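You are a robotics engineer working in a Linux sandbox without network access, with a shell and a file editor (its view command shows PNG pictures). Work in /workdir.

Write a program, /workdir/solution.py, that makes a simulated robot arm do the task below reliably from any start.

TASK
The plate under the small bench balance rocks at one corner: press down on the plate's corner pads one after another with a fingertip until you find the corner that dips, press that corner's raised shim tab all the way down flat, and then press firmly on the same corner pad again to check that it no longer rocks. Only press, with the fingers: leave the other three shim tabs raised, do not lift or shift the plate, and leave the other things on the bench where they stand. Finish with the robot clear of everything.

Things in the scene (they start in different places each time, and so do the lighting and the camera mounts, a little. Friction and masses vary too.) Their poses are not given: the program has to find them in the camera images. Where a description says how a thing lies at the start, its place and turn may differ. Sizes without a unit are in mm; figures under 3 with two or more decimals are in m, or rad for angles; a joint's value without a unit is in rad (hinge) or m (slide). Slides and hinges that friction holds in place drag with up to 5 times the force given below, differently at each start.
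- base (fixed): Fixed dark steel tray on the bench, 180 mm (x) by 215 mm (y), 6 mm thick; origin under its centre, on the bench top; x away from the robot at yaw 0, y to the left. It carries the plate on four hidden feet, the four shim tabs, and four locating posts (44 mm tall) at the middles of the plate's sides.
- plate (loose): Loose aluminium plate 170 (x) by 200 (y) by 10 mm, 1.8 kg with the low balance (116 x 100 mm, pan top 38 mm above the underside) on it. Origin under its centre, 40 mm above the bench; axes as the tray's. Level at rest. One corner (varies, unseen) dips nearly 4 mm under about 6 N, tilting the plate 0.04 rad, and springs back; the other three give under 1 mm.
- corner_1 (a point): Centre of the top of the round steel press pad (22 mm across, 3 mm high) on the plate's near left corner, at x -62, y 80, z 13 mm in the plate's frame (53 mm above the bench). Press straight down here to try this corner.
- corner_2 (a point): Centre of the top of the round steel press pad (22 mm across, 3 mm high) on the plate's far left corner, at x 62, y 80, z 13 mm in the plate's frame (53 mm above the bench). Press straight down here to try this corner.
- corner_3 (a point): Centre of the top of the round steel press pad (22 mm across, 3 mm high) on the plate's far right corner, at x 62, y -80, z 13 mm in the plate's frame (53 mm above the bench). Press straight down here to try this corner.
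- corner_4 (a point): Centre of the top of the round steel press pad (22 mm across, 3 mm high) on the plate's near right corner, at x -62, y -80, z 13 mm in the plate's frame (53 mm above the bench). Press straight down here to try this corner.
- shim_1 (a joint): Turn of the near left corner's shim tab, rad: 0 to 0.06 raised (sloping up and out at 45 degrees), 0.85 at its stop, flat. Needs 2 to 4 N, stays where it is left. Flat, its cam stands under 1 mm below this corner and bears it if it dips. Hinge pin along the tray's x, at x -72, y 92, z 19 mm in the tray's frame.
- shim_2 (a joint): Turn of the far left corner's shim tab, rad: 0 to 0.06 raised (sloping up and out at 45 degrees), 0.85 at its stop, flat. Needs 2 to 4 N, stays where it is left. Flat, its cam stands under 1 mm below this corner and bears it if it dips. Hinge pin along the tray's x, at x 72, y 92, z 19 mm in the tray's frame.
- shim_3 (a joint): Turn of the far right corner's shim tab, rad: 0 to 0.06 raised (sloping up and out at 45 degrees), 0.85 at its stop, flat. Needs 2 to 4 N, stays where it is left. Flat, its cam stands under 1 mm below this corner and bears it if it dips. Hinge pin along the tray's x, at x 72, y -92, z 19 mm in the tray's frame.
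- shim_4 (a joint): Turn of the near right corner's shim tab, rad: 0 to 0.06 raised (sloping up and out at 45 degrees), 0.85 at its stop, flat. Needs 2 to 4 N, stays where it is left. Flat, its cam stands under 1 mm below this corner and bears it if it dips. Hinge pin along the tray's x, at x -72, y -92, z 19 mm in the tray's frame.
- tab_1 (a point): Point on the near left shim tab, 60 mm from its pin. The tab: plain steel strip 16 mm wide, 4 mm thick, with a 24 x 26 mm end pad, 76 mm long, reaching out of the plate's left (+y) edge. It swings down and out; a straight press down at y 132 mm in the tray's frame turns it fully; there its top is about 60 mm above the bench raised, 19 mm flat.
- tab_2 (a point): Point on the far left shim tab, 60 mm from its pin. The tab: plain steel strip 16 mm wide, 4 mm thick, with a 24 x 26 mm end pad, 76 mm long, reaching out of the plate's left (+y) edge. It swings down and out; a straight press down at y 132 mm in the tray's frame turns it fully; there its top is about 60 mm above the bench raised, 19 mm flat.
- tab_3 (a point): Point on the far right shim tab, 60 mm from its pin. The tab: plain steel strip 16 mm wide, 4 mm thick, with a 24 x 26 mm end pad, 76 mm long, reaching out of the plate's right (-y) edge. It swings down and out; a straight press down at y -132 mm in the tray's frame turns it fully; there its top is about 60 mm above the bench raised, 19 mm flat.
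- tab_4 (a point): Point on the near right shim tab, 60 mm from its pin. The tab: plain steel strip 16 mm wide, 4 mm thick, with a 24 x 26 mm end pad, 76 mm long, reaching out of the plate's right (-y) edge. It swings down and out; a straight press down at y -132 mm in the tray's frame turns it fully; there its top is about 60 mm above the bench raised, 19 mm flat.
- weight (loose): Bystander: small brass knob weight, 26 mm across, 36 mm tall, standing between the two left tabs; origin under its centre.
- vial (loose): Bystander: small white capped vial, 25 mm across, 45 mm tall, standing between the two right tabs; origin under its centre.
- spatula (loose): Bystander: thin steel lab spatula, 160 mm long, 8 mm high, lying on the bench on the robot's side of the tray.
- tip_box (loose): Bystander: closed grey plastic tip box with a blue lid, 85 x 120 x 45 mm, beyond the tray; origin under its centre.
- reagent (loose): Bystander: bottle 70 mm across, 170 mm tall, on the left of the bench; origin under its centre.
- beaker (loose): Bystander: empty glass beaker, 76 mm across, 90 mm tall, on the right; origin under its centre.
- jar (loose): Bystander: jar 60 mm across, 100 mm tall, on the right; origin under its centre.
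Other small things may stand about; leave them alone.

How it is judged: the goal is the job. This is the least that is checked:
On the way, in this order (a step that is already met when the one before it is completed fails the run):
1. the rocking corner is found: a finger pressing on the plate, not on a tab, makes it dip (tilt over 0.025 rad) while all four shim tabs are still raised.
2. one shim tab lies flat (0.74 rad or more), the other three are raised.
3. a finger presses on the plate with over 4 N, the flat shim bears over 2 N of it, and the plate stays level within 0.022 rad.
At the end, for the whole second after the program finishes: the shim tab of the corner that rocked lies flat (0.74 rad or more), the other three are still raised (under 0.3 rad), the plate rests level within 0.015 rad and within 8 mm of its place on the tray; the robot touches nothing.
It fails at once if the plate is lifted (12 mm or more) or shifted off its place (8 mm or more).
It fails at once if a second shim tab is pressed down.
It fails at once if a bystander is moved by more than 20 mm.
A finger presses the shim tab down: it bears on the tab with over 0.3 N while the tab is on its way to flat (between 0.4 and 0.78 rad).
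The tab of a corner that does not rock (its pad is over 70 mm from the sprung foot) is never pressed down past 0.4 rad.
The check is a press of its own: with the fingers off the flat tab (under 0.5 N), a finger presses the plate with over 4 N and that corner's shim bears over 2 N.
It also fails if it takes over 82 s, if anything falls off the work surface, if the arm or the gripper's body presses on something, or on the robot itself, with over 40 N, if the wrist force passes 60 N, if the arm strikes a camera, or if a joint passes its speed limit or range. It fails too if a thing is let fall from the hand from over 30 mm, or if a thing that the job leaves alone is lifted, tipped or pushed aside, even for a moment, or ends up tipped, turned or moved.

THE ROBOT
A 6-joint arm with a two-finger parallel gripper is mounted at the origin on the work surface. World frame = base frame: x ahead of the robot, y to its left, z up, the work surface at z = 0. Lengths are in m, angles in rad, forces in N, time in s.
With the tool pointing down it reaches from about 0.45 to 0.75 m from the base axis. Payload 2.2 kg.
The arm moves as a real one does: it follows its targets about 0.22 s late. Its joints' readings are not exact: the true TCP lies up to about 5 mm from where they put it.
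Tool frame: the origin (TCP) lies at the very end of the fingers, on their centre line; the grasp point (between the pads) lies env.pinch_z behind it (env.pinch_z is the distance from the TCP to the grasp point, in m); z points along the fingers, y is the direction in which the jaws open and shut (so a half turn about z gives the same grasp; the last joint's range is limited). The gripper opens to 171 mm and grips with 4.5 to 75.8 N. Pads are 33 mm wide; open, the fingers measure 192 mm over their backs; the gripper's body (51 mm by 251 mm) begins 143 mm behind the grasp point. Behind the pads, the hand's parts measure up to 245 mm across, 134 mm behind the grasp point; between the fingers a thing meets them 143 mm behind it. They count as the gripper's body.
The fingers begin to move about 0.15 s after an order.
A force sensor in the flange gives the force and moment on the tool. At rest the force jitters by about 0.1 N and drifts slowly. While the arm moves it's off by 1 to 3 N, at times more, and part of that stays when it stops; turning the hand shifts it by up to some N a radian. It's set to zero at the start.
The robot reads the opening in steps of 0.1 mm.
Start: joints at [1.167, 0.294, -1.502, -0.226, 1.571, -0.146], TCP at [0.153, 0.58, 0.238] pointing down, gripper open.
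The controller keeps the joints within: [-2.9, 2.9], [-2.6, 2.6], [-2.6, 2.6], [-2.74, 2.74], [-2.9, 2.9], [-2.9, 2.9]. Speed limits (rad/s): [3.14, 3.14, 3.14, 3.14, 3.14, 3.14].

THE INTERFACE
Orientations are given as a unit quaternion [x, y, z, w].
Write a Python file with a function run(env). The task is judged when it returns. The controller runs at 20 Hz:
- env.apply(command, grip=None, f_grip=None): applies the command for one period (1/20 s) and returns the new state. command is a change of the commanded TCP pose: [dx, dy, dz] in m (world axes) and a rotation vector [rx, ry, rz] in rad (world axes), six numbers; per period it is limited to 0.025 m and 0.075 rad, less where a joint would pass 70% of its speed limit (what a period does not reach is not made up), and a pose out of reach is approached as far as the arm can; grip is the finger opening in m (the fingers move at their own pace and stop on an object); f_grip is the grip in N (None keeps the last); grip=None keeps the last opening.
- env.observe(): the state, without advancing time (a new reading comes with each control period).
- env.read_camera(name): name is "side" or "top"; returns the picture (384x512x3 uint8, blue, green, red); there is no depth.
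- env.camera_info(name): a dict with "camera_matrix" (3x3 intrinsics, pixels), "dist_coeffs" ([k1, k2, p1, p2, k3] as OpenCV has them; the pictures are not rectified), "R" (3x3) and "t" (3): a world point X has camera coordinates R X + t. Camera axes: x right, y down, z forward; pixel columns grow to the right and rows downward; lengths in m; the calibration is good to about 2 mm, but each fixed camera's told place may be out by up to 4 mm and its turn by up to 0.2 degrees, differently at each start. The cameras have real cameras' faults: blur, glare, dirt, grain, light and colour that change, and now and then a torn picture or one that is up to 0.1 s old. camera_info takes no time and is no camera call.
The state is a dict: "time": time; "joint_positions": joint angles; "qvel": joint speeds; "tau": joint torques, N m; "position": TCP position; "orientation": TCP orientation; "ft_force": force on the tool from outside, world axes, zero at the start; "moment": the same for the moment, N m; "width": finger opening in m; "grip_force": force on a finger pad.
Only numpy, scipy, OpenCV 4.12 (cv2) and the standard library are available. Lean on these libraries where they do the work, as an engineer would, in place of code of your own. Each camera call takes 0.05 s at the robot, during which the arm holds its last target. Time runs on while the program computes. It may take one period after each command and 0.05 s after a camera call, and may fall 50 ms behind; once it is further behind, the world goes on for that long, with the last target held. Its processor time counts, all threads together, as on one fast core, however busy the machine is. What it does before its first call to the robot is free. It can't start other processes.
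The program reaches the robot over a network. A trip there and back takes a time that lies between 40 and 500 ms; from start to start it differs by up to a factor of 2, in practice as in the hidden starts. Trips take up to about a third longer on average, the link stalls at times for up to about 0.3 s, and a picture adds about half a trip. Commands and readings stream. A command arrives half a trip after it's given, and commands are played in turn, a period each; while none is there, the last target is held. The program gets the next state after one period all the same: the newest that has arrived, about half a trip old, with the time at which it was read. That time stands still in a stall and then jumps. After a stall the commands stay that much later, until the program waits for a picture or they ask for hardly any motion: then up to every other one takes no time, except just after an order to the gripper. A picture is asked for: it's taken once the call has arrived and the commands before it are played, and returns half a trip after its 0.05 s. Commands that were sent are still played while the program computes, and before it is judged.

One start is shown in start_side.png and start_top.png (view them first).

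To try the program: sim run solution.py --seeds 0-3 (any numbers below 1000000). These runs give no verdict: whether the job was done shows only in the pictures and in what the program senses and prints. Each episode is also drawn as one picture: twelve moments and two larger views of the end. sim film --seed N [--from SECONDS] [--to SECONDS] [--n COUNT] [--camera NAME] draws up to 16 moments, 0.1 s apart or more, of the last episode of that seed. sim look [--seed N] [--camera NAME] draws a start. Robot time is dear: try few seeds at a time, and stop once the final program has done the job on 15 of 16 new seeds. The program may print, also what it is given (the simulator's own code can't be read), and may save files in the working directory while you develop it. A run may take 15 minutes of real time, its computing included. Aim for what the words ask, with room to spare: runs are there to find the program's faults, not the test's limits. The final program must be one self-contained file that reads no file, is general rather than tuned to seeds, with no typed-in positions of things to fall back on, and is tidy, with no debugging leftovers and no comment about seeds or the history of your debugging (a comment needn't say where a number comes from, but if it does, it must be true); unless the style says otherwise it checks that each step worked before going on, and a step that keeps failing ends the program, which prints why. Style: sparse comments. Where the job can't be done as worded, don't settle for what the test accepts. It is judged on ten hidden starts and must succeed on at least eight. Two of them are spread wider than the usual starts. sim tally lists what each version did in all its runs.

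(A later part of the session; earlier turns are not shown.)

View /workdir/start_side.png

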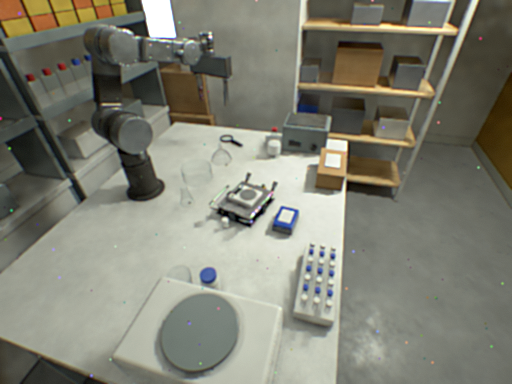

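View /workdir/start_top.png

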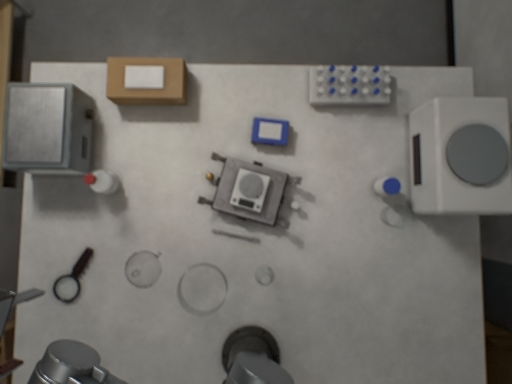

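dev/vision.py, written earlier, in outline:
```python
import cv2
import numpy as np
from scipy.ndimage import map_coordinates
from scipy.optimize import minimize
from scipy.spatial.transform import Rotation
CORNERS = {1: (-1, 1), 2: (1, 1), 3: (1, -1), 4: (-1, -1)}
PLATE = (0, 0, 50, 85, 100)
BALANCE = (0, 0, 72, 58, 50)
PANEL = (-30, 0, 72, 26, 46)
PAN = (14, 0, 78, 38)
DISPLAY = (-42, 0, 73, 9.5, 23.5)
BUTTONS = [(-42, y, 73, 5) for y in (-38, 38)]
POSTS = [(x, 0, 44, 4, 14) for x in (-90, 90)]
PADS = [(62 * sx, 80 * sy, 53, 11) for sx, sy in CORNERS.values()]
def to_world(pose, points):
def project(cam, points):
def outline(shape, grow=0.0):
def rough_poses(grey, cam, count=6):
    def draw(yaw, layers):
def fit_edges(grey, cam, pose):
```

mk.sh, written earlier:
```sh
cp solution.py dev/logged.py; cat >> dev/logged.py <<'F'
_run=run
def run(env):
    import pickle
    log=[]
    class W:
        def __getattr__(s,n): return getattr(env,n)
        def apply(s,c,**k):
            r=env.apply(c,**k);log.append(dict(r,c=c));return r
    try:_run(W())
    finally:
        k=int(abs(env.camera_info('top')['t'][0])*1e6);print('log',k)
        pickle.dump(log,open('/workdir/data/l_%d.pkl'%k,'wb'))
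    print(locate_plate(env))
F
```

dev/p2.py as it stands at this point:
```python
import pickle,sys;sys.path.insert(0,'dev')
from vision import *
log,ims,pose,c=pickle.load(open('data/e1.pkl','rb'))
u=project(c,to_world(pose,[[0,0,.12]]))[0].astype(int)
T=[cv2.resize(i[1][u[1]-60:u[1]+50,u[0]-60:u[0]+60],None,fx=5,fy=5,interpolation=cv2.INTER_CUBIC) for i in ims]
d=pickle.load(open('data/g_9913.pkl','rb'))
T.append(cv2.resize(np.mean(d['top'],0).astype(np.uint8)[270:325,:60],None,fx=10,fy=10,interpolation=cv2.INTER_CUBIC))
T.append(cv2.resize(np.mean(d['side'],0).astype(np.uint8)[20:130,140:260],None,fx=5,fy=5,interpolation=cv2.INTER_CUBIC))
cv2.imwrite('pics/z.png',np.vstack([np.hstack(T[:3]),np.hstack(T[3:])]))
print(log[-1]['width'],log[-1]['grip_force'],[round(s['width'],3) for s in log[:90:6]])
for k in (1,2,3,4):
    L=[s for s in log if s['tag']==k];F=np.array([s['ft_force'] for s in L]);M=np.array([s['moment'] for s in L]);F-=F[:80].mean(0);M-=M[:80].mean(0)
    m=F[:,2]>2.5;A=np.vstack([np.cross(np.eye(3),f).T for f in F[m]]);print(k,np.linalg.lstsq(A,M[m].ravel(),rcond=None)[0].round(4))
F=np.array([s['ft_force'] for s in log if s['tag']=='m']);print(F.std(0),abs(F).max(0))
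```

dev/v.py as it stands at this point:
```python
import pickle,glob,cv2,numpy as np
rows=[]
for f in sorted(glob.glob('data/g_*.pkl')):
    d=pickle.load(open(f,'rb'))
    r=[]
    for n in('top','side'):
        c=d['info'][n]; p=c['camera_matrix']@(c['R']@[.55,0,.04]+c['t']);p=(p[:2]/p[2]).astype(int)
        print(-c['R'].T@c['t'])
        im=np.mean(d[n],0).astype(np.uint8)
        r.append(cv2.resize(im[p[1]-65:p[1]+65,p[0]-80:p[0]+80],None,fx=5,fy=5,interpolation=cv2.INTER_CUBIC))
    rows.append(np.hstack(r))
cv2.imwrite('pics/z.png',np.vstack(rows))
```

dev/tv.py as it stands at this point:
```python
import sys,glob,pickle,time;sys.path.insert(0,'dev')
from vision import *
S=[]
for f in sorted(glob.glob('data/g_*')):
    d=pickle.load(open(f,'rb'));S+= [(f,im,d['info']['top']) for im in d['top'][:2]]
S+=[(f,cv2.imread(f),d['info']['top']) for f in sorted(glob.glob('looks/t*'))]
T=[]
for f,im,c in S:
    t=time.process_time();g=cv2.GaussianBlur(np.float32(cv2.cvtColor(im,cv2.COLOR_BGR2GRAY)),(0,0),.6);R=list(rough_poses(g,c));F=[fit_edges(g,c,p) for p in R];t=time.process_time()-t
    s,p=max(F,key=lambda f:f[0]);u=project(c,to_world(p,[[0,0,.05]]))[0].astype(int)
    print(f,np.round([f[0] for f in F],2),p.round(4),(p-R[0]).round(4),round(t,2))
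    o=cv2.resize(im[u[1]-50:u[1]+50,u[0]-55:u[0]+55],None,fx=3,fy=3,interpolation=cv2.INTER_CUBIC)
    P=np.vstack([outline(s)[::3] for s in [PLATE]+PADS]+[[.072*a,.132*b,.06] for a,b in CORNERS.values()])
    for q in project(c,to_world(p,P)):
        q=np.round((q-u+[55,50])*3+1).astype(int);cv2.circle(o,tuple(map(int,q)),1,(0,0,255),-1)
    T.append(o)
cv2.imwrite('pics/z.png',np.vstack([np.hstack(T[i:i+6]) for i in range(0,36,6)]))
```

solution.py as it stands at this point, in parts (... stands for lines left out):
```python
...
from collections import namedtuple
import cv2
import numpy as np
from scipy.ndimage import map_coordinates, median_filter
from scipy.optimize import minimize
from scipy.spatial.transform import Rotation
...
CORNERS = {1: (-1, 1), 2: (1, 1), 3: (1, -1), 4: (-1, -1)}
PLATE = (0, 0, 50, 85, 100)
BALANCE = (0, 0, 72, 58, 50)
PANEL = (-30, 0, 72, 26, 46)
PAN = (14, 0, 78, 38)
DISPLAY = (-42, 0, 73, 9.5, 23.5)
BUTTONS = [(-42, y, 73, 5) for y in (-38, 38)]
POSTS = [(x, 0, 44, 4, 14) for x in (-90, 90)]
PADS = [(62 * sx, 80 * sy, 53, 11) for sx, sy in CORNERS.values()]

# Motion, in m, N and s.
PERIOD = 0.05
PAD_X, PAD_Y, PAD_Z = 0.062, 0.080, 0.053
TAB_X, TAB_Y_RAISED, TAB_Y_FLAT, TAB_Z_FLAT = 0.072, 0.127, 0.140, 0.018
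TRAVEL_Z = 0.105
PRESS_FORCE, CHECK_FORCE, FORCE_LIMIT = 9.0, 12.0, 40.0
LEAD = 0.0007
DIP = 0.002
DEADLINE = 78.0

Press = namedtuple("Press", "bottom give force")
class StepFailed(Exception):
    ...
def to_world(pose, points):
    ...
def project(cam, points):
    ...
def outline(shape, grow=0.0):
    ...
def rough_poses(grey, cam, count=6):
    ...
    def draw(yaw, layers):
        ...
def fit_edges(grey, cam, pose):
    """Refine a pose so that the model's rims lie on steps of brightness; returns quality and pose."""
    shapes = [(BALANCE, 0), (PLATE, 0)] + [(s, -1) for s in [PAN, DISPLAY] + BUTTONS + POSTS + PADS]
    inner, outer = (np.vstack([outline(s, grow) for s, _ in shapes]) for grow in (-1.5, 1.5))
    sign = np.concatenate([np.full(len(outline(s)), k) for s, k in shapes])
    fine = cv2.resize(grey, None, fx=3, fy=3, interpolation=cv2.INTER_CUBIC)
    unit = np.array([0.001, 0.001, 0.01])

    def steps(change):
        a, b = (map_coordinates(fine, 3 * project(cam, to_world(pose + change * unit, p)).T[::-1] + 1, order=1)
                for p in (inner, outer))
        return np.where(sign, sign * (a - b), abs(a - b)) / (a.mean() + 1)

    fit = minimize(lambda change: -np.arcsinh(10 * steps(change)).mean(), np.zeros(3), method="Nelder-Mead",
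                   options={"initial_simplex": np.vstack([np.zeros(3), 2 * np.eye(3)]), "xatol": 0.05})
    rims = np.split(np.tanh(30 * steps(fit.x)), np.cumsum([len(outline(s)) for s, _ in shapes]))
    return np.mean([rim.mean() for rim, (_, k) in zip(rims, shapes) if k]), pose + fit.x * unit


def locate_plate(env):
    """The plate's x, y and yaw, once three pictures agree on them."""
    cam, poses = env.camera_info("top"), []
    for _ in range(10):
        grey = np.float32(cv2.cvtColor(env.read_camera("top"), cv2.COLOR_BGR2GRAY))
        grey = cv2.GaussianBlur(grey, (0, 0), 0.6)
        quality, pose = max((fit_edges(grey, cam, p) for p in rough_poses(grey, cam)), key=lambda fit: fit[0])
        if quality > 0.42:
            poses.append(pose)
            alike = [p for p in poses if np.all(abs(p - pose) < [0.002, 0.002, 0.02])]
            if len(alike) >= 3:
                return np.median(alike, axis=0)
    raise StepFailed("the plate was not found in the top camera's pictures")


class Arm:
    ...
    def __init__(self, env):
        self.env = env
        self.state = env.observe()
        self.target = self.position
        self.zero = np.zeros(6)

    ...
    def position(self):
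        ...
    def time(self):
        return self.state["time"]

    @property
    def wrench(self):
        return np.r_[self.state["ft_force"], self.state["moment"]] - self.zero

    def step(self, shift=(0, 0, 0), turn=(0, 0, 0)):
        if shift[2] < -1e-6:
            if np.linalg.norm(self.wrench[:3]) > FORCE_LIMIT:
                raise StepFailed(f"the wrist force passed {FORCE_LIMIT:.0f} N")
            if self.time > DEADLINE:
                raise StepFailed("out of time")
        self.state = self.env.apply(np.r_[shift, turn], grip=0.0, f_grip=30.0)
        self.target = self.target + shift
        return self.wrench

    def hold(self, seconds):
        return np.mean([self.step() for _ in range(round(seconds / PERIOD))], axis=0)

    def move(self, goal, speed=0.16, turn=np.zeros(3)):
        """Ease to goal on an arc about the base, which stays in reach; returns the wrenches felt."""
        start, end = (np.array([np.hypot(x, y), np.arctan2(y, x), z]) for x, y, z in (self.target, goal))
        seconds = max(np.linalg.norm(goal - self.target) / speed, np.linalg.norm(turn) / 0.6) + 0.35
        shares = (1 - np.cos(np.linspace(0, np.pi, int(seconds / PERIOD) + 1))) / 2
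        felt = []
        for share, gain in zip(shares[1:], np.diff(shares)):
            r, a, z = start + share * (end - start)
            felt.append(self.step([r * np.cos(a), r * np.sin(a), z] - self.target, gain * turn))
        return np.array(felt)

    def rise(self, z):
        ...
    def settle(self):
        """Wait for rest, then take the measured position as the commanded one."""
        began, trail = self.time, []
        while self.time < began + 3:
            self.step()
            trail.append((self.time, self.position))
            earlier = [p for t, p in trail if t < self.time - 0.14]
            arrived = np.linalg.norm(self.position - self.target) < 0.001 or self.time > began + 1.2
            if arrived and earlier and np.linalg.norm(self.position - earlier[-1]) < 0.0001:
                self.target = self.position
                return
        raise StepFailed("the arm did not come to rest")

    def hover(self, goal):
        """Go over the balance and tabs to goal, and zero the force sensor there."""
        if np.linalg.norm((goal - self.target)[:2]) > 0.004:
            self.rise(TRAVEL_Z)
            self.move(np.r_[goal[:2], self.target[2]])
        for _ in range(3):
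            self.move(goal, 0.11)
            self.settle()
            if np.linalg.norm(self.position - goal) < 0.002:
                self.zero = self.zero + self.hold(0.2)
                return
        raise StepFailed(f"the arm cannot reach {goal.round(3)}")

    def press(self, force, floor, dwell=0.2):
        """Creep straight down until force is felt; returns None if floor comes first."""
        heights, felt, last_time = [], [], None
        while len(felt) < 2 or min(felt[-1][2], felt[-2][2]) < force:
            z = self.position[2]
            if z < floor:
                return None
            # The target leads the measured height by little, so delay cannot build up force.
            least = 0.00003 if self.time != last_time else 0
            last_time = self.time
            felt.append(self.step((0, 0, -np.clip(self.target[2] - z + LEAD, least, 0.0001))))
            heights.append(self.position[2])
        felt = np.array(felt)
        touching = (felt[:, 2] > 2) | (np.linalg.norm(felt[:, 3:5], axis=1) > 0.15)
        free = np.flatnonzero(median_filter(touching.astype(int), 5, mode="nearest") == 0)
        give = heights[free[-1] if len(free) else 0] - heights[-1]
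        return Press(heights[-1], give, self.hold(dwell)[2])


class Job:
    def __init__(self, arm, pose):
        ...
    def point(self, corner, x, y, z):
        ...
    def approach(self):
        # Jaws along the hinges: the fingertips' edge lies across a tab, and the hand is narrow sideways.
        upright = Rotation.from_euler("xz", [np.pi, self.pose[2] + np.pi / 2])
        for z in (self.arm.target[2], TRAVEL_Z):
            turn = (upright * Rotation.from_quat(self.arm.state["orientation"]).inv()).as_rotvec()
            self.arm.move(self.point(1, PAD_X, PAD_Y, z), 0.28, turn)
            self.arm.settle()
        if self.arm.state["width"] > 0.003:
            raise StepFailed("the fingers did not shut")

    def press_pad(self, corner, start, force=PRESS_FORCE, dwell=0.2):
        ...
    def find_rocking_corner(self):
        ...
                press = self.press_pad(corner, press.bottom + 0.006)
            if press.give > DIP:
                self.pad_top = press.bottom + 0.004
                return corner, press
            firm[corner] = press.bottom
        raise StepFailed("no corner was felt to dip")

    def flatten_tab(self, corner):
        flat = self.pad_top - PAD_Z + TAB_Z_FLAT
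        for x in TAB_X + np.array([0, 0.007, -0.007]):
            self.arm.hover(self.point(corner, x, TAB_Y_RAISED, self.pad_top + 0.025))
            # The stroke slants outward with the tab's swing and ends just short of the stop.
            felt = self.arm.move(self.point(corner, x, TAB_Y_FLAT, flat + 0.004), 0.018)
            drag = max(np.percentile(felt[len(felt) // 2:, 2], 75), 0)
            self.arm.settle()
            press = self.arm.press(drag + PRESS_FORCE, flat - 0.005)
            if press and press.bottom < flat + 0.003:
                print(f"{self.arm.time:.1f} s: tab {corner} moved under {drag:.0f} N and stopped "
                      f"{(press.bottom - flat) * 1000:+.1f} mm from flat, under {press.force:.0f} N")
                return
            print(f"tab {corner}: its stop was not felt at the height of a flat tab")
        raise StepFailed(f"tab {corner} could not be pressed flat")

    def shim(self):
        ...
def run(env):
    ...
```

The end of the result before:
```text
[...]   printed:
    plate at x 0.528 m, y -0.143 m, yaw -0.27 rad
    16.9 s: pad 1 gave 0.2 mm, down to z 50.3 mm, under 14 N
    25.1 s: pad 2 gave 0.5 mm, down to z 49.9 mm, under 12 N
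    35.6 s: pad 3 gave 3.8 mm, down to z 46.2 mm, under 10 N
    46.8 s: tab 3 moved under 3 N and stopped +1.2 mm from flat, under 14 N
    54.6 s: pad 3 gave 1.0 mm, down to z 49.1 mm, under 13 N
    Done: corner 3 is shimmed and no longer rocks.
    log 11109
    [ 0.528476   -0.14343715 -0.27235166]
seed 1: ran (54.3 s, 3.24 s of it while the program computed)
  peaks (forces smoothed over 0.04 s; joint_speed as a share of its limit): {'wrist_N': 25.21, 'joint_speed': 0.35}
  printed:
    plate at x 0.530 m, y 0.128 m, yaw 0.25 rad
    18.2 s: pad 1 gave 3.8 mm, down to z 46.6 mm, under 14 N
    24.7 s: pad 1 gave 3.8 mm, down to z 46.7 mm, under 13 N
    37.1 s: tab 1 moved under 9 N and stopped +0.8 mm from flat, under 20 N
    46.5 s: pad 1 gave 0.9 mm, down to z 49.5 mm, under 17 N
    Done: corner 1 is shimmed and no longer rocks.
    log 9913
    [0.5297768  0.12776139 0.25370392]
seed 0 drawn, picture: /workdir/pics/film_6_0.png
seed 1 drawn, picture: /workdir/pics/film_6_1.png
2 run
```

```bash
cd /workdir; cat > dev/p3.py <<'E'
import sys,pickle;sys.path.insert(0,'.')
from solution import *
c=pickle.load(open('data/g_9913.pkl','rb'))['info']['top'];T=[]
for n in(114,117,125,127):
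    im=cv2.imread(f'looks/t{n}.png');g=cv2.GaussianBlur(np.float32(cv2.cvtColor(im,cv2.COLOR_BGR2GRAY)),(0,0),.6)
    q,p=fit_edges(g,c,next(rough_poses(g,c)));u=project(c,to_world(p,[[0,0,.05]]))[0].astype(int)
    print(n,[round(float(np.subtract(*[map_coordinates(g,project(c,to_world(p,outline(s,k))).T[::-1]) for k in(1.5,-1.5)]).mean()),1) for s in [PAN,DISPLAY]+BUTTONS+POSTS+PADS])
    T.append(cv2.resize(im[u[1]-45:u[1]+45,u[0]-50:u[0]+50],None,fx=4,fy=4,interpolation=cv2.INTER_CUBIC))
cv2.imwrite('pics/z.png',np.hstack(T))
L=pickle.load(open('data/l_9913.pkl','rb'))
for s in L[::6]: print('%.2f'%s['time'],(s['position']*1e3).round(1),s['ft_force'].round(1),(s['c'][:3]*1e3).round(2))
E
python3 dev/p3.py
```

View /workdir/pics/z.png

View /workdir/pics/film_6_1.png

```text
114 [4.9, 20.7, 13.1, 16.0, 10.5, 8.0, 0.0, -3.6, 0.5, -1.2]
117 [3.3, 23.7, 18.5, 16.2, 12.8, 18.8, -2.3, -3.9, -2.2, -1.7]
125 [5.6, 21.8, 16.5, 16.0, 12.3, 10.4, -1.2, -1.7, 1.8, 0.1]
127 [4.2, 23.7, 21.4, 20.6, 13.2, 17.5, -3.1, -3.1, -0.4, -4.4]
2.56 [152.  578.  232.6] [-0.2  0.6  0.2] [ 0.73 -0.36  0.  ]
2.86 [152.2 577.8 232.7] [-0.6  0.7 -1.2] [ 8.79 -4.95  0.  ]
3.17 [176.7 567.4 237.6] [-1.1  1.   0.2] [ 13.31 -10.27   0.  ]
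3.47 [237.9 528.8 237.9] [-0.2  1.6  0.1] [ 12.76 -14.79   0.  ]
3.74 [309.8 466.9 238.3] [ 2.4  1.7 -0. ] [  8.56 -15.87   0.  ]
4.05 [382.2 374.4 238.8] [1.5 2.8 0.6] [  3.95 -12.49   0.  ]
4.36 [427.3 281.7 239.2] [3.6 0.4 2. ] [ 1.11 -5.88  0.  ]
4.66 [446.5 217.3 239.8] [ 2.5  0.2 -0.6] [0. 0. 0.]
4.94 [450.7 194.2 239.4] [1.8 1.2 0.1] [0. 0. 0.]
5.26 [450.7 192.2 238.5] [1.2 2.5 0.6] [0. 0. 0.]
5.55 [450.7 191.8 238.5] [1.2 2.1 0.7] [0. 0. 0.]
5.84 [450.7 191.8 238.5] [1.5 1.7 0.7] [-0.03 -0.06 -3.8 ]
6.15 [450.9 191.8 237.5] [0.7 2.1 0.8] [ -0.1   -0.22 -13.02]
6.46 [452.2 191.2 194.9] [ 1.4  1.3 -0.5] [-0.05 -0.1  -6.17]
6.76 [450.  189.6 126.3] [ 1.6  1.1 -0.1] [0. 0. 0.]
7.07 [450.4 189.5 106.9] [1.8 0.9 0. ] [0. 0. 0.]
7.37 [450.1 189.6 105.6] [0.6 1.1 0.7] [0. 0. 0.]
7.67 [449.8 189.5 105.1] [0.9 1.2 0.3] [0. 0. 0.]
7.96 [449.8 189.5 105. ] [1.  1.1 0.1] [-0.    0.   -2.35]
8.27 [450.4 189.7 103.4] [0.4 1.5 0.4] [-0.    0.   -4.61]
8.56 [449.7 189.5  83.5] [ 0.8  1.9 -0.1] [-0.    0.   -0.49]
8.86 [449.  189.3  62.5] [0.8 1.  0.3] [0. 0. 0.]
9.17 [450.1 189.6  60.6] [1.  0.9 0.1] [0. 0. 0.]
9.46 [449.8 189.5  60.1] [ 1.3  1.5 -0.4] [0. 0. 0.]
9.76 [449.7 189.5  60. ] [1.1 1.7 0.5] [0. 0. 0.]
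10.06 [449.7 189.5  59.9] [1.  1.7 0.3] [ 0.   0.  -0.1]
10.35 [449.7 189.5  59.7] [0.9 1.3 0.5] [ 0.    0.   -0.09]
10.66 [449.7 189.5  59.2] [1.4 2.  0.6] [ 0.    0.   -0.08]
10.96 [449.7 189.5  58.7] [1.9 2.2 0.4] [ 0.    0.   -0.09]
11.25 [449.7 189.5  58.2] [1.7 1.6 0.2] [ 0.    0.   -0.07]
11.56 [449.7 189.5  57.7] [1.9 1.4 0.1] [ 0.    0.   -0.08]
11.86 [449.7 189.5  57.1] [1.4 1.2 0.1] [ 0.    0.   -0.09]
12.16 [449.7 189.5  56.6] [1.9 1.2 0.1] [ 0.    0.   -0.08]
12.45 [449.7 189.5  56.2] [1.4 0.9 0.7] [ 0.    0.   -0.07]
12.75 [449.7 189.5  55.6] [0.7 1.4 0.9] [ 0.   0.  -0.1]
13.05 [449.7 189.5  55.1] [0.9 1.4 1. ] [ 0.    0.   -0.09]
13.36 [449.7 189.5  54.6] [1.3 1.5 0.8] [ 0.    0.   -0.09]
13.66 [449.7 189.5  54.1] [1.4 1.7 0.7] [ 0.    0.   -0.09]
13.97 [449.7 189.5  53.6] [ 1.   1.9 -0.3] [ 0.    0.   -0.07]
14.26 [449.7 189.5  53.1] [1.4 1.6 0.4] [ 0.   0.  -0.1]
14.54 [449.7 189.5  52.6] [1.1 2.2 0.2] [ 0.    0.   -0.09]
14.87 [449.7 189.5  52. ] [ 0.9  2.1 -0.1] [ 0.    0.   -0.08]
15.16 [449.7 189.5  51.5] [1.  1.7 0.3] [ 0.   0.  -0.1]
15.44 [449.7 189.5  51.1] [1.4 1.5 0.6] [ 0.    0.   -0.06]
15.76 [449.7 189.5  50.5] [ 0.9  1.8 -0.3] [ 0.    0.   -0.09]
16.06 [449.7 189.5  50.1] [-1.6  0.6  2.5] [ 0.    0.   -0.09]
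16.37 [449.6 189.5  49.6] [-2.8  0.6  4.3] [ 0.   0.  -0.1]
16.66 [449.6 189.6  49. ] [-3.4  1.2  5.1] [ 0.   0.  -0.1]
16.96 [449.6 189.6  48.5] [-3.8  0.7  5.6] [ 0.   0.  -0.1]
17.27 [449.5 189.6  47.9] [-4.3  1.1  6. ] [ 0.   0.  -0.1]
17.56 [449.5 189.6  47.3] [-4.6  1.1  6.1] [ 0.   0.  -0.1]
17.87 [449.4 189.7  46.7] [-5.1  1.6  8. ] [ 0.   0.  -0.1]
18.16 [449.5 189.7  46.5] [-11.3  -0.3  15.7] [0. 0. 0.]
18.46 [449.5 189.7  46.4] [-14.7  -1.4  20.8] [-0.    0.    1.27]
18.77 [449.5 189.6  48.1] [-0.9  2.1  5.3] [0. 0. 0.]
19.06 [449.2 189.4  51.5] [ 1.2  1.  -0.4] [0. 0. 0.]
19.36 [449.5 189.5  52.3] [ 1.5  1.3 -0.4] [0. 0. 0.]
19.65 [449.6 189.5  52.5] [ 1.8  1.  -0.3] [0. 0. 0.]
19.96 [449.7 189.5  52.5] [ 1.2  1.  -0.2] [ 0.   0.  -0.1]
20.25 [449.7 189.5  52.5] [ 1.6  0.7 -0.3] [ 0.    0.   -0.03]
20.54 [449.9 189.6  52.4] [1.7 1.1 0.2] [ 0.    0.   -0.03]
20.86 [450.  189.6  52. ] [ 1.4  0.2 -0.1] [ 0.    0.   -0.03]
21.15 [449.8 189.5  51.5] [ 1.4  0.4 -0.5] [ 0.   0.  -0.1]
21.45 [449.7 189.5  51.2] [1.5 0.8 0.2] [ 0.    0.   -0.06]
21.76 [449.7 189.5  50.7] [1.4 1.4 0.5] [ 0.    0.   -0.05]
22.07 [449.7 189.5  50.3] [0.2 0.9 2.4] [ 0.    0.   -0.07]
22.35 [449.7 189.5  49.9] [-0.9  0.6  3.8] [ 0.    0.   -0.06]
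22.66 [449.6 189.5  49.5] [-2.   1.   4.7] [ 0.    0.   -0.07]
22.96 [449.6 189.6  49.1] [-2.6  1.5  5.5] [ 0.    0.   -0.06]
23.26 [449.6 189.6  48.6] [-2.6  1.4  5.5] [ 0.    0.   -0.09]
23.56 [449.5 189.6  48.1] [-3.4  1.6  5.9] [ 0.    0.   -0.09]
23.85 [449.5 189.6  47.6] [-3.1  0.8  6.3] [ 0.    0.   -0.05]
24.15 [449.4 189.7  47.1] [-3.9  1.1  6. ] [ 0.   0.  -0.1]
24.46 [449.4 189.7  46.7] [-6.3  0.9  8.9] [ 0.    0.   -0.05]
24.76 [449.5 189.7  46.5] [-10.9   0.1  15.7] [ 0.   -0.    0.74]
25.06 [449.5 189.7  46.4] [-11.2   0.3  16.1] [0.   0.   6.57]
25.36 [448.  189.   62.8] [ 1.6  2.2 -1.6] [0.   0.   2.18]
25.67 [449.8 189.5  97. ] [2.3 1.6 0.5] [-2.18  4.64  0.  ]
25.97 [445.3 197.5 103.5] [2.1 1.  0.4] [-1.58  2.88  0.  ]
26.26 [433.4 222.9 104.7] [ 2.   1.5 -0.3] [ 0.    0.   -3.04]
26.56 [430.3 232.2 103.2] [0.6 1.5 0.1] [ 0.    0.   -2.33]
26.80 [428.3 232.1  86.5] [0.5 0.8 0.7] [0. 0. 0.]
27.15 [428.6 232.5  76.5] [1.4 0.8 0. ] [0. 0. 0.]
27.46 [428.5 232.5  76. ] [ 1.   1.2 -0.3] [0. 0. 0.]
27.77 [428.4 232.5  75.8] [1.  1.6 0.1] [0. 0. 0.]
28.07 [428.4 232.5  75.7] [1.2 1.5 0.2] [-0.    0.02 -0.08]
28.35 [428.4 232.5  75.7] [1.4 1.6 0.1] [-0.02  0.09 -0.4 ]
28.66 [428.3 232.7  74.5] [ 1.4  1.3 -0.5] [-0.04  0.16 -0.7 ]
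28.96 [428.1 233.4  71.6] [ 1.9  1.6 -0.2] [-0.05  0.21 -0.94]
29.26 [427.9 235.9  67.8] [-4.1  2.3  7.6] [-0.07  0.25 -1.12]
29.55 [427.  240.1  62.5] [-5.5  6.1 10.7] [-0.07  0.27 -1.22]
29.87 [425.9 244.4  55.5] [-6.7 11.2 11.6] [-0.07  0.28 -1.24]
30.14 [426.6 245.5  49.3] [-3.7  9.2  9.2] [-0.07  0.26 -1.16]
30.46 [427.6 243.   41.3] [1.2 4.  5.4] [-0.06  0.23 -1.01]
30.77 [427.1 245.   34.3] [-0.9  5.3  5.5] [-0.05  0.18 -0.79]
31.06 [426.8 246.2  28.7] [0.  4.5 5.2] [-0.03  0.11 -0.51]
31.36 [426.6 246.8  24.3] [0.5 3.3 5.6] [-0.01  0.04 -0.19]
31.66 [426.4 247.   21.7] [1.8 5.  5.1] [0. 0. 0.]
31.95 [426.2 246.9  20.9] [2.  6.2 5.3] [0. 0. 0.]
32.25 [426.2 246.8  20.8] [2.2 6.4 5.4] [0. 0. 0.]
32.54 [426.2 246.8  20.8] [2.4 6.6 5.7] [0. 0. 0.]
32.86 [426.2 246.8  20.8] [2.1 6.  5.6] [ 0.   0.  -0.1]
33.16 [426.2 246.8  20.6] [2.  6.4 5.5] [ 0.    0.   -0.05]
33.46 [426.2 246.9  20.2] [2.2 6.1 5.3] [ 0.    0.   -0.05]
33.76 [426.2 246.9  19.7] [2.3 6.4 5. ] [ 0.    0.   -0.07]
34.06 [426.2 246.9  19.3] [2.7 6.3 5.5] [ 0.    0.   -0.08]
34.35 [426.2 247.   18.9] [2.2 5.6 6.5] [ 0.    0.   -0.04]
34.66 [426.3 247.   18.5] [1.3 5.6 8.7] [ 0.    0.   -0.07]
34.95 [426.3 247.   18.2] [0.9 5.1 8.6] [ 0.    0.   -0.05]
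35.25 [426.3 247.   17.8] [0.4 5.7 9.1] [ 0.    0.   -0.04]
35.56 [426.3 247.   17.5] [0.5 5.4 9. ] [ 0.    0.   -0.07]
35.86 [426.3 247.   17.1] [0.1 5.8 9.1] [ 0.    0.   -0.04]
36.16 [426.3 247.   16.7] [0.3 6.1 8.8] [ 0.    0.   -0.07]
36.45 [426.3 247.   16.5] [-2.1  5.1 12.6] [ 0.    0.   -0.03]
36.76 [426.4 247.   16.5] [-4.7  3.8 16.7] [ 0.    0.   -0.03]
37.06 [426.5 247.1  16.4] [-6.6  3.2 19.9] [0. 0. 0.]
37.35 [426.5 247.1  16.4] [-7.2  2.7 21.7] [0.   0.   5.51]
37.66 [421.7 243.1  19.5] [ 1.   1.5 -2.3] [0.   0.   7.53]
37.95 [423.3 243.7  56.4] [-0.4  2.3  0.2] [0.   0.   2.02]
38.25 [424.2 244.   93.8] [2.9 1.5 0.2] [ 2.42 -5.37  0.  ]
38.55 [427.8 236.4 101.9] [ 2.2  3.7 -1.8] [ 1.65 -4.61  0.  ]
38.86 [442.5 204.1 103.5] [ 1.1  1.  -1. ] [ 0.    0.   -2.42]
39.17 [449.  189.4 102.9] [0.8 2.2 0.7] [ 0.    0.   -5.11]
39.46 [448.6 188.2  81.5] [1.4 3.7 0.3] [ 0.    0.   -1.49]
39.76 [447.7 187.8  56.3] [1.3 2.2 0.3] [0. 0. 0.]
40.05 [448.9 188.   52.4] [1.  1.3 0.3] [0. 0. 0.]
40.37 [448.7 187.9  51.7] [0.6 1.4 0. ] [0. 0. 0.]
40.66 [448.5 187.8  51.5] [1.  1.5 0.1] [0. 0. 0.]
40.96 [448.5 187.8  51.5] [0.9 2.1 0.3] [0.24 0.34 0.23]
41.26 [448.7 188.1  51.6] [1.  1.7 0.4] [0. 0. 0.]
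41.56 [449.6 189.3  52.4] [0.9 2.1 0.7] [0. 0. 0.]
41.85 [449.6 189.4  52.5] [0.6 1.9 0.4] [0. 0. 0.]
42.15 [449.6 189.4  52.5] [0.7 1.9 0.9] [ 0.   0.  -0.1]
42.46 [449.6 189.4  52.5] [0.7 1.8 0.8] [ 0.    0.   -0.03]
42.75 [449.9 189.5  52.2] [0.5 1.4 0.1] [ 0.    0.   -0.05]
43.07 [450.1 189.5  52. ] [ 0.4  1.2 -0. ] [ 0.    0.   -0.03]
43.36 [449.8 189.5  51.6] [ 0.4  1.9 -0.3] [ 0.   0.  -0.1]
43.66 [449.7 189.5  51.3] [ 0.9  1.5 -0.4] [ 0.    0.   -0.06]
43.97 [449.7 189.5  50.9] [1.  1.3 0.3] [ 0.    0.   -0.04]
44.26 [449.7 189.5  50.5] [ 1.3  1.4 -0. ] [ 0.    0.   -0.05]
44.56 [449.7 189.5  50.2] [-0.4  0.6  2.6] [ 0.    0.   -0.04]
44.87 [449.7 189.5  49.9] [-1.1  0.6  2.7] [ 0.    0.   -0.06]
45.17 [449.7 189.5  49.6] [-4.7  0.   7.9] [ 0.    0.   -0.03]
45.46 [449.7 189.5  49.5] [-8.5 -0.7 13.2] [ 0.    0.   -0.03]
45.76 [449.7 189.5  49.5] [-11.3  -1.8  16.6] [0. 0. 0.]
46.06 [449.7 189.5  49.5] [-12.2  -1.9  18.4] [0. 0. 0.]
46.35 [449.7 189.5  49.5] [-12.1  -2.1  18.2] [0. 0. 0.]
46.66 [449.7 189.5  49.5] [-12.6  -2.   18.3] [0.   0.   2.66]
46.96 [449.6 189.4  50.4] [2.4 2.7 1.3] [0.   0.   7.92]
47.27 [448.6 189.3  76.1] [ 0.9  1.8 -0.2] [0.   0.   9.95]
47.56 [449.3 189.4 125.7] [ 3.9  1.8 -0.3] [0.   0.   7.92]
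47.87 [449.7 189.5 183.7] [1.9 1.6 1.3] [0.   0.   2.66]
48.16 [449.5 189.4 221.7] [1.3 0.3 0.3] [-0.82  4.61  0.  ]
48.47 [448.4 195.  231.9] [1.2 0.4 1.1] [-3.33 11.56  0.  ]
48.76 [440.1 234.2 232.3] [ 3.7  1.2 -0.4] [-7.72 15.61  0.  ]
49.07 [412.7 312.2 232.1] [ 2.3 -1.   1.7] [-12.23  15.27   0.  ]
49.36 [360.5 402.9 231.7] [ 1.9  1.9 -0.4] [-13.57  11.16   0.  ]
49.64 [289.1 483.6 231.2] [-0.3 -0.8 -1.7] [-9.86  5.8   0.  ]
49.96 [208.2 545.8 230.7] [-0.8  3.1  1.4] [-2.19  1.08  0.  ]
50.25 [161.6 572.4 230.7] [1.5 3.2 0. ] [0. 0. 0.]
```

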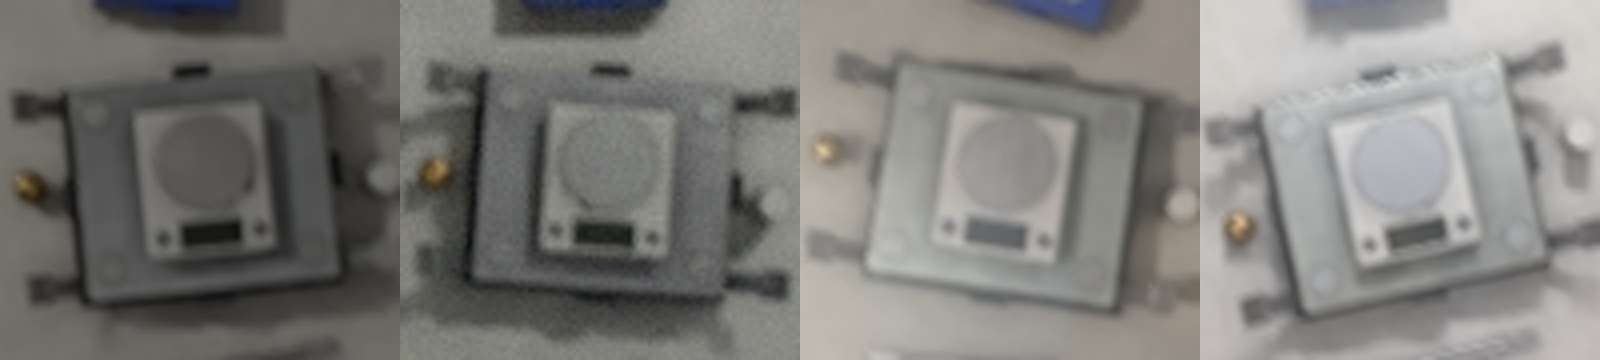

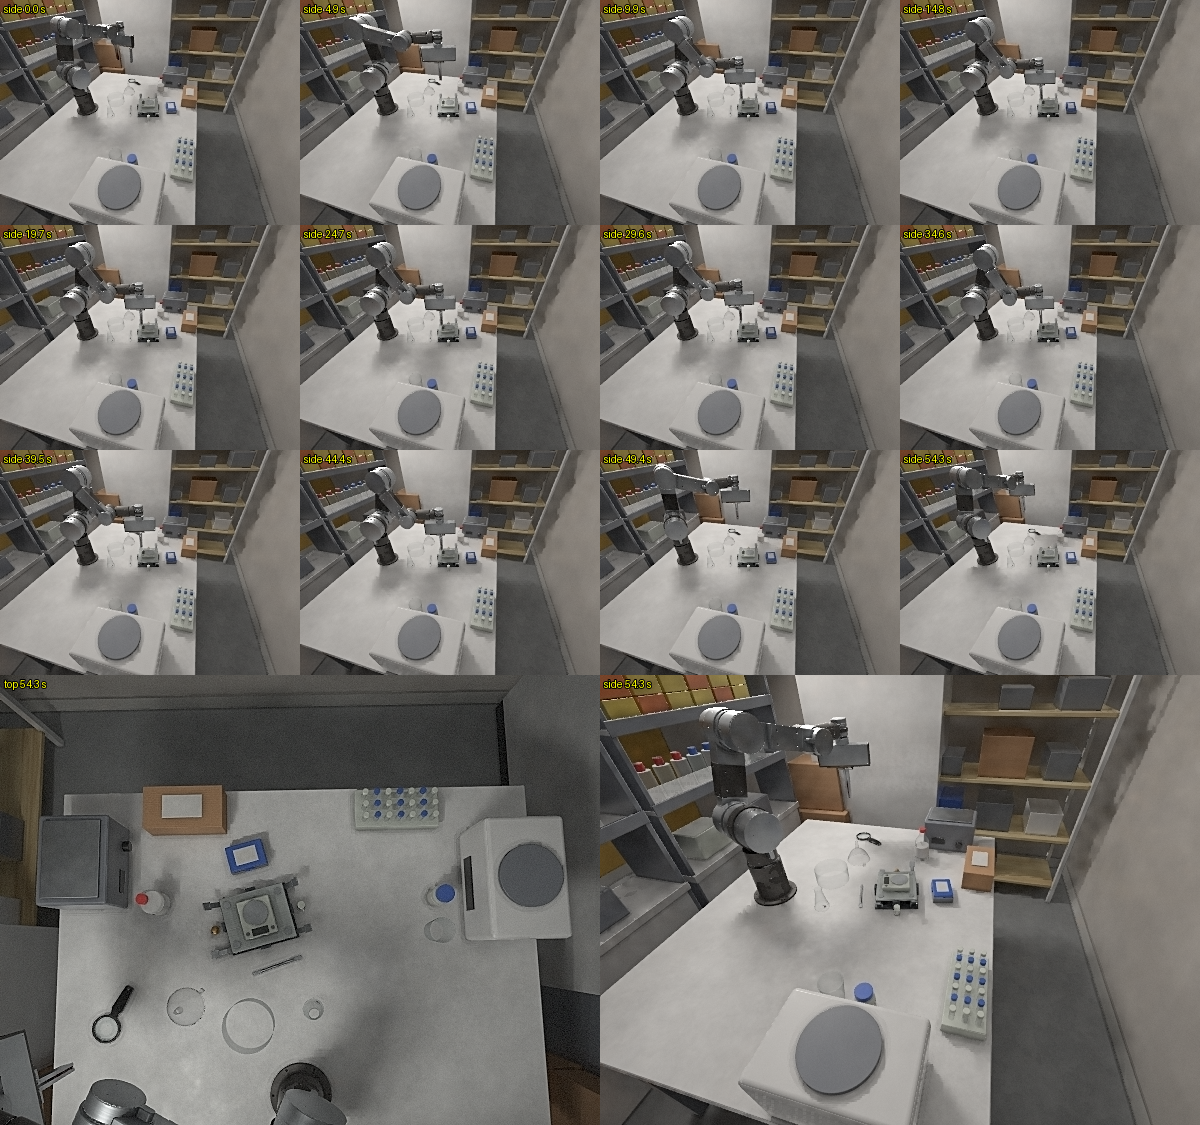

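```bash
cd /workdir; cat > dev/p4.py <<'E'
import sys,pickle;sys.path.insert(0,'.')
from solution import *
L=pickle.load(open('data/l_%s.pkl'%sys.argv[1],'rb'));p=np.array(sys.argv[2:5],float);R=Rotation.from_euler('z',-p[2])
for s in L[200::3]:
    q=R.apply(s['position']-[p[0],p[1],0])*1e3
    if abs(q[1])>105 and q[2]<80: print('%.2f'%s['time'],q.round(1),R.apply(s['ft_force']).round(1),R.apply(s['moment']).round(2))
E
python3 dev/p4.py 11109 .5284 -.1434 -.274 | head -34
python3 - <<'E'
s=open('solution.py').read()
def rep(a,b):
    global s
    assert s.count(a)==1,a
    s=s.replace(a,b)
rep("[(BALANCE, 0), (PLATE, 0)] + [(s, -1) for s in [PAN, DISPLAY] + BUTTONS + POSTS + PADS]",
    "[(s, 0) for s in [BALANCE, PLATE] + PADS] + [(s, -1) for s in [PAN, DISPLAY] + BUTTONS + POSTS]")
rep("    shapes = [(s, 0)","    # Sign -1: darker than its surround; sign 0: darker or lighter, depending on the light.\n    shapes = [(s, 0)")
rep("quality > 0.42","quality > 0.55")
rep("TAB_X, TAB_Y_RAISED, TAB_Y_FLAT, TAB_Z_FLAT = 0.072, 0.127, 0.140, 0.018\nTRAVEL_Z = 0.105",
"""PIN_X, PIN_Y, PIN_Z = 0.072, 0.092, 0.019
TAB_LEVER, TAB_HALF_THICKNESS, TIP_HALF_WIDTH = 0.059, 0.002, 0.006
SLOPE_CLEAR, SLOPE_NEARLY_FLAT, SLOPE_FLAT = 1.08, 0.0, np.pi / 4 - 0.85
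TRAVEL_Z = 0.100""")
rep("# Motion, in m, N and s.","# Motion, in m, rad, N and s.")
a=s.index("    def move(self");b=s.index("    def rise(")
s=s[:a]+'''    def follow(self, path, seconds, turn=np.zeros(3)):
        """Ease along path(0..1); returns the wrenches felt."""
        shares = (1 - np.cos(np.linspace(0, np.pi, int(seconds / PERIOD) + 1))) / 2
        return np.array([self.step(path(b) - self.target, (b - a) * turn) for a, b in zip(shares, shares[1:])])

    def move(self, goal, speed=0.18, turn=np.zeros(3)):
        """Go to goal on an arc about the base, which stays in reach."""
        start, end = (np.array([np.hypot(x, y), np.arctan2(y, x), z]) for x, y, z in (self.target, goal))

        def path(share):
            r, a, z = start + share * (end - start)
            return np.array([r * np.cos(a), r * np.sin(a), z])

        self.follow(path, max(np.linalg.norm(goal - self.target) / speed, np.linalg.norm(turn) / 0.6) + 0.35, turn)

'''+s[b:]
rep('''        """Wait for rest, then take the measured position as the commanded one."""\n''','')
rep('''                self.target = self.position
                return
        raise StepFailed("the arm did not come to rest")''','''                return self.position
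        raise StepFailed("the arm did not come to rest")''')
rep('''            self.move(goal, 0.11)
            self.settle()''','''            self.move(goal, 0.11)
            self.target = self.settle()''')
rep("        heights, felt, last_time = [], [], None\n","        heights, felt, last_time = [], [], None\n        lead = self.position[2] - self.target[2] + LEAD\n")
rep("self.target[2] - z + LEAD, least","self.target[2] - z + lead, least")
rep('''        for z in (self.arm.target[2], TRAVEL_Z):
            turn = (upright * Rotation.from_quat(self.arm.state["orientation"]).inv()).as_rotvec()
            self.arm.move(self.point(1, PAD_X, PAD_Y, z), 0.28, turn)
            self.arm.settle()
        if self.arm.state["width"] > 0.003:
            raise StepFailed("the fingers did not shut")
''','''        self.arm.move(self.point(1, PAD_X, PAD_Y, self.arm.target[2]), 0.28, self.arm.turn_to(upright))
        self.arm.target = self.arm.settle()
        if self.arm.state["width"] > 0.003:
            raise StepFailed("the fingers did not shut")
        self.arm.move(self.point(1, PAD_X, PAD_Y, TRAVEL_Z), 0.28, self.arm.turn_to(upright))
''')
rep("    def step(self",'''    def turn_to(self, orientation):
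        return (orientation * Rotation.from_quat(self.state["orientation"]).inv()).as_rotvec()

    def step(self''')
a=s.index("    def flatten_tab");b=s.index("            drag =")
s=s[:a]+'''    def on_tab(self, corner, x, slope):
        """Where the TCP is when the fingertips' outer edge rests on a tab at this slope."""
        edge = (TAB_LEVER + 1j * TAB_HALF_THICKNESS) * np.exp(1j * slope)
        return self.point(corner, x, PIN_Y + edge.real - TIP_HALF_WIDTH, PIN_Z + edge.imag + self.pad_top - PAD_Z)

    def flatten_tab(self, corner):
        flat = self.on_tab(corner, PIN_X, SLOPE_FLAT)[2]
        swing = SLOPE_NEARLY_FLAT - SLOPE_CLEAR
        for x in PIN_X + np.array([0, 0.008, -0.008]):
            self.arm.hover(self.on_tab(corner, x, SLOPE_CLEAR))
            # The fingertips grip the steel, so they follow the tab's arc rather than slide on it.
            felt = self.arm.follow(lambda share: self.on_tab(corner, x, SLOPE_CLEAR + share * swing), 3.2)
'''+s[b:]
open('solution.py','w').write(s)
E
sed -i "s/sys.path.insert(0,'dev')/sys.path.insert(0,'.')/; s/from vision/from solution/" dev/tv.py; python3 dev/tv.py | cut -c1-84
sh dev/mk.sh; sim run dev/logged.py --seeds 1-3
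```

```text
37.92 [  71.5 -126.7   76.5] [-0.  -0.2 -0.5] [ 0.01  0.02 -0.  ]
38.08 [  72.3 -127.    76.1] [-0.8  0.4  0. ] [0.   0.01 0.  ]
38.23 [  72.2 -127.    75.7] [ 0.2 -0.4  0.1] [-0.01 -0.01  0.  ]
38.38 [  72.1 -127.    75.4] [ 0.8 -0.2 -0. ] [-0.   -0.01 -0.01]
38.53 [  72.  -127.    75.3] [0.3 0.4 0.1] [ 0.01 -0.   -0.01]
38.68 [  72.  -127.    75.2] [ 0.6  0.2 -0. ] [-0.   -0.02 -0.01]
38.83 [  72.  -127.    75.2] [ 0.4  0.1 -0.1] [ 0.01 -0.01 -0.01]
38.98 [  71.9 -127.    75.2] [ 0.3  0.3 -0.4] [-0.   -0.01 -0.  ]
39.12 [  71.9 -127.    75.2] [ 0.1  0.4 -0.3] [ 0. -0. -0.]
39.27 [  72.  -127.    75.1] [ 0.2  0.3 -0.3] [ 0.01 -0.01 -0.01]
39.42 [  72.  -127.1   74.6] [0.1 0.1 0.2] [ 0.   -0.01 -0.01]
39.58 [  72.  -127.4   73.5] [-0.4  0.6  0.1] [ 0.02  0.   -0.01]
39.73 [  71.9 -127.7   72. ] [0.1 0.2 0.7] [ 0.01  0.   -0.01]
39.88 [  72.  -128.2   70.1] [-0.1  0.4  0.1] [ 0.04  0.01 -0.01]
40.02 [  72.  -128.6   68.1] [ 0.   0.3 -0.2] [ 0.01  0.   -0.01]
40.18 [  72.5 -129.6   65.8] [-0.5  0.9  2.6] [ 0.01  0.21 -0.02]
40.33 [  72.6 -130.3   63. ] [0.1 0.4 2.4] [-0.07 -0.02  0.01]
40.48 [  72.3 -131.    59.4] [0.2 0.2 3. ] [-0.09 -0.06  0.01]
40.63 [  72.1 -131.9   55.5] [-0.3 -0.2  3.9] [-0.17 -0.04 -0.  ]
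40.78 [  72.  -132.7   51.7] [-0.1 -0.7  2.6] [-0.23 -0.02  0.01]
40.92 [  71.9 -133.6   48.2] [-1.  -0.8  3. ] [-0.29  0.02  0.01]
41.08 [  71.9 -134.5   44.2] [-0.3 -0.7  3.5] [-0.33  0.   -0.01]
41.23 [  71.9 -135.3   40.7] [ 0.2 -0.8  3.2] [-0.38  0.01 -0.  ]
41.38 [  71.9 -136.1   37.1] [-0.7 -1.5  3. ] [-0.44  0.03  0.  ]
41.53 [  71.9 -136.9   33.5] [-0.4 -1.3  3. ] [-0.48  0.04  0.01]
41.68 [  71.9 -137.6   30.4] [-1.  -1.6  2.6] [-0.55  0.04  0.01]
41.82 [  71.9 -138.1   27.8] [-0.3 -2.1  2.4] [-0.57  0.02  0.01]
41.98 [  71.9 -138.6   25. ] [ 0.1 -1.9  2.4] [-0.55  0.02  0.01]
42.13 [  71.9 -138.9   22.9] [ 0.3 -1.7  2.1] [-0.45  0.03  0.  ]
42.28 [  71.9 -139.1   21.2] [-0.  -1.2  2.3] [-0.34  0.05  0.01]
42.42 [  71.9 -139.2   20. ] [-0.6 -0.5  2.6] [-0.18  0.09 -0.  ]
42.58 [  71.9 -139.2   19.3] [-0.5 -0.1  2.9] [-0.04  0.15 -0.  ]
42.73 [  71.9 -139.3   19.1] [-0.7  0.6  2.7] [ 0.09  0.17 -0.01]
42.87 [  71.9 -139.3   19. ] [-0.1  1.4  2.7] [ 0.23  0.18 -0.02]
data/g_11109.pkl [ 0.94  0.06  0.18  0.08  0.12 -0.03] [ 0.5283 -0.1434 -0.2741] [ 0
data/g_11109.pkl [ 0.94  0.07  0.18  0.01  0.17 -0.03] [ 0.5284 -0.1434 -0.2741] [ 0
data/g_23235.pkl [0.99 0.06 0.16 0.33 0.09 0.14] [ 0.5322 -0.046  -0.2336] [0.0012 0
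data/g_23235.pkl [0.99 0.17 0.11 0.2  0.19 0.08] [ 0.5322 -0.046  -0.2304] [0.0012 0
data/g_9913.pkl [0.94 0.1  0.17 0.14 0.03 0.19] [0.5298 0.1276 0.253 ] [-0.0012 -0.0
data/g_9913.pkl [0.94 0.1  0.18 0.15 0.03 0.19] [0.5298 0.1276 0.2531] [-0.0012 -0.0
looks/t100.png [ 0.94  0.14  0.1  -0.02  0.11  0.06] [ 0.5699  0.032  -0.2567] [-0. 
looks/t101.png [ 0.87 -0.03  0.18  0.18  0.09  0.13] [ 0.5445 -0.0353  0.0171] [0.00
looks/t102.png [0.97 0.15 0.29 0.1  0.09 0.04] [ 0.5032  0.0236 -0.109 ] [-0.0017 -0
looks/t103.png [0.93 0.18 0.21 0.25 0.14 0.27] [0.6203 0.0145 0.1963] [0.0018 0.0003
looks/t104.png [0.97 0.24 0.16 0.3  0.17 0.06] [ 0.5508  0.0078 -0.2354] [0.0018 0.0
looks/t105.png [0.79 0.14 0.29 0.08 0.18 0.18] [ 0.6204 -0.019  -0.0335] [ 0.0014 -0
looks/t106.png [0.97 0.26 0.22 0.21 0.27 0.07] [ 0.6268 -0.0435 -0.0153] [-0.0012  0
looks/t107.png [0.94 0.2  0.19 0.32 0.12 0.09] [0.5467 0.0009 0.123 ] [-0.0002  0.00
looks/t108.png [0.73 0.28 0.18 0.24 0.06 0.11] [ 0.5666 -0.0228 -0.1323] [0.0021 0.0
looks/t109.png [0.85 0.22 0.21 0.1  0.22 0.07] [ 0.6279  0.0073 -0.136 ] [0.0003 0.0
looks/t110.png [0.96 0.17 0.23 0.18 0.11 0.12] [ 0.586   0.0988 -0.0101] [ 0.     -0
looks/t111.png [0.96 0.07 0.18 0.17 0.22 0.23] [ 0.6    -0.0329  0.0882] [0.0021 0.0
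looks/t112.png [ 0.95  0.1   0.2  -0.02  0.16  0.15] [ 0.5562  0.1431 -0.3094] [0.00
looks/t113.png [0.95 0.2  0.22 0.09 0.36 0.13] [ 0.5327 -0.1771  0.0484] [-0.0023  0
looks/t114.png [0.93 0.06 0.16 0.22 0.35 0.04] [ 0.5993 -0.0844  0.0783] [0.0013 0.0
looks/t115.png [ 0.86  0.29  0.35  0.18  0.14 -0.  ] [ 0.5434 -0.088   0.173 ] [-0.0
looks/t116.png [0.83 0.21 0.22 0.38 0.15 0.13] [0.6103 0.0521 0.2625] [ 0.0013 -0.00
looks/t117.png [0.9  0.13 0.16 0.23 0.05 0.02] [ 0.5215 -0.0994 -0.0886] [-0.0015 -0
looks/t118.png [0.92 0.18 0.14 0.06 0.1  0.01] [ 0.5578  0.1593 -0.1453] [ 0.0022 -0
looks/t119.png [ 0.95  0.09  0.16 -0.02  0.14  0.21] [ 0.5261  0.0283 -0.2189] [ 0.0
looks/t120.png [0.93 0.33 0.13 0.28 0.12 0.14] [ 0.6122 -0.0369  0.0837] [-0.0006 -0
looks/t121.png [ 0.98  0.1   0.18 -0.01  0.1   0.07] [0.5289 0.0248 0.0395] [-0.0001
looks/t122.png [0.91 0.28 0.17 0.23 0.13 0.07] [ 0.5952 -0.0006 -0.1612] [0.0006 0.0
looks/t123.png [ 0.93  0.14  0.37  0.24 -0.01  0.1 ] [ 0.527  -0.0119 -0.1923] [-0.0
looks/t124.png [0.97 0.18 0.22 0.17 0.19 0.02] [0.5231 0.0532 0.1233] [ 0.0036 -0.00
looks/t125.png [0.9  0.13 0.17 0.24 0.24 0.1 ] [ 0.607   0.0369 -0.1746] [ 0.0004  0
looks/t126.png [0.8  0.17 0.06 0.12 0.12 0.2 ] [0.5901 0.1039 0.2592] [-0.0009  0.00
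looks/t127.png [0.9  0.16 0.09 0.1  0.08 0.16] [ 0.5183 -0.0277  0.1998] [-0.0012  0
looks/t128.png [0.95 0.09 0.04 0.1  0.05 0.23] [ 0.6142  0.0598 -0.0672] [0.0013 0.0
looks/t129.png [0.96 0.09 0.1  0.27 0.16 0.1 ] [ 0.5889 -0.0067  0.2239] [ 0.0009  0
seed 1: ran (48.31 s, 3.27 s of it while the program computed)
  peaks (forces smoothed over 0.04 s; joint_speed as a share of its limit): {'wrist_N': 24.83, 'joint_speed': 0.35}
  printed:
    plate at x 0.530 m, y 0.128 m, yaw 0.25 rad
    17.6 s: pad 1 gave 3.9 mm, down to z 46.6 mm, under 14 N
    23.8 s: pad 1 gave 3.8 mm, down to z 46.7 mm, under 13 N
    33.4 s: tab 1 moved under 4 N and stopped +1.4 mm from flat, under 17 N
    40.5 s: pad 1 gave 0.9 mm, down to z 49.5 mm, under 19 N
    Done: corner 1 is shimmed and no longer rocks.
    log 9913
    [0.52979949 0.1277296  0.25370238]
seed 2: ran (55.41 s, 3.11 s of it while the program computed)
  peaks (forces smoothed over 0.04 s; joint_speed as a share of its limit): {'wrist_N': 21.65, 'joint_speed': 0.3}
  printed:
    plate at x 0.532 m, y -0.046 m, yaw -0.23 rad
    15.5 s: pad 1 gave 0.2 mm, down to z 50.3 mm, under 15 N
    27.2 s: pad 2 gave 4.0 mm, down to z 46.1 mm, under 10 N
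    39.2 s: tab 2 moved under 5 N and stopped +1.7 mm from flat, under 15 N
    46.9 s: pad 2 gave 0.9 mm, down to z 49.1 mm, under 14 N
    Done: corner 2 is shimmed and no longer rocks.
    log 23235
    [ 0.53230742 -0.04597043 -0.23349023]
seed 3: ran (57.61 s, 3.09 s of it while the program computed)
  peaks (forces smoothed over 0.04 s; joint_speed as a share of its limit): {'wrist_N': 19.69, 'joint_speed': 0.29}
  printed:
    plate at x 0.590 m, y -0.044 m, yaw 0.05 rad
    14.7 s: pad 1 gave 0.1 mm, down to z 50.2 mm, under 14 N
    22.3 s: pad 2 gave 0.1 mm, down to z 49.8 mm, under 11 N
    32.5 s: pad 3 gave 3.8 mm, down to z 46.1 mm, under 10 N
    41.4 s: tab 3 moved under 3 N and stopped +1.4 mm from flat, under 13 N
    48.9 s: pad 3 gave 0.9 mm, down to z 49.0 mm, under 14 N
    Done: corner 3 is shimmed and no longer rocks.
    log 249
    [ 0.59016858 -0.04387481  0.04731317]
seed 1 drawn, picture: /workdir/pics/film_9_1.png
seed 2 drawn, picture: /workdir/pics/film_9_2.png
seed 3 drawn, picture: /workdir/pics/film_9_3.png
3 run
```

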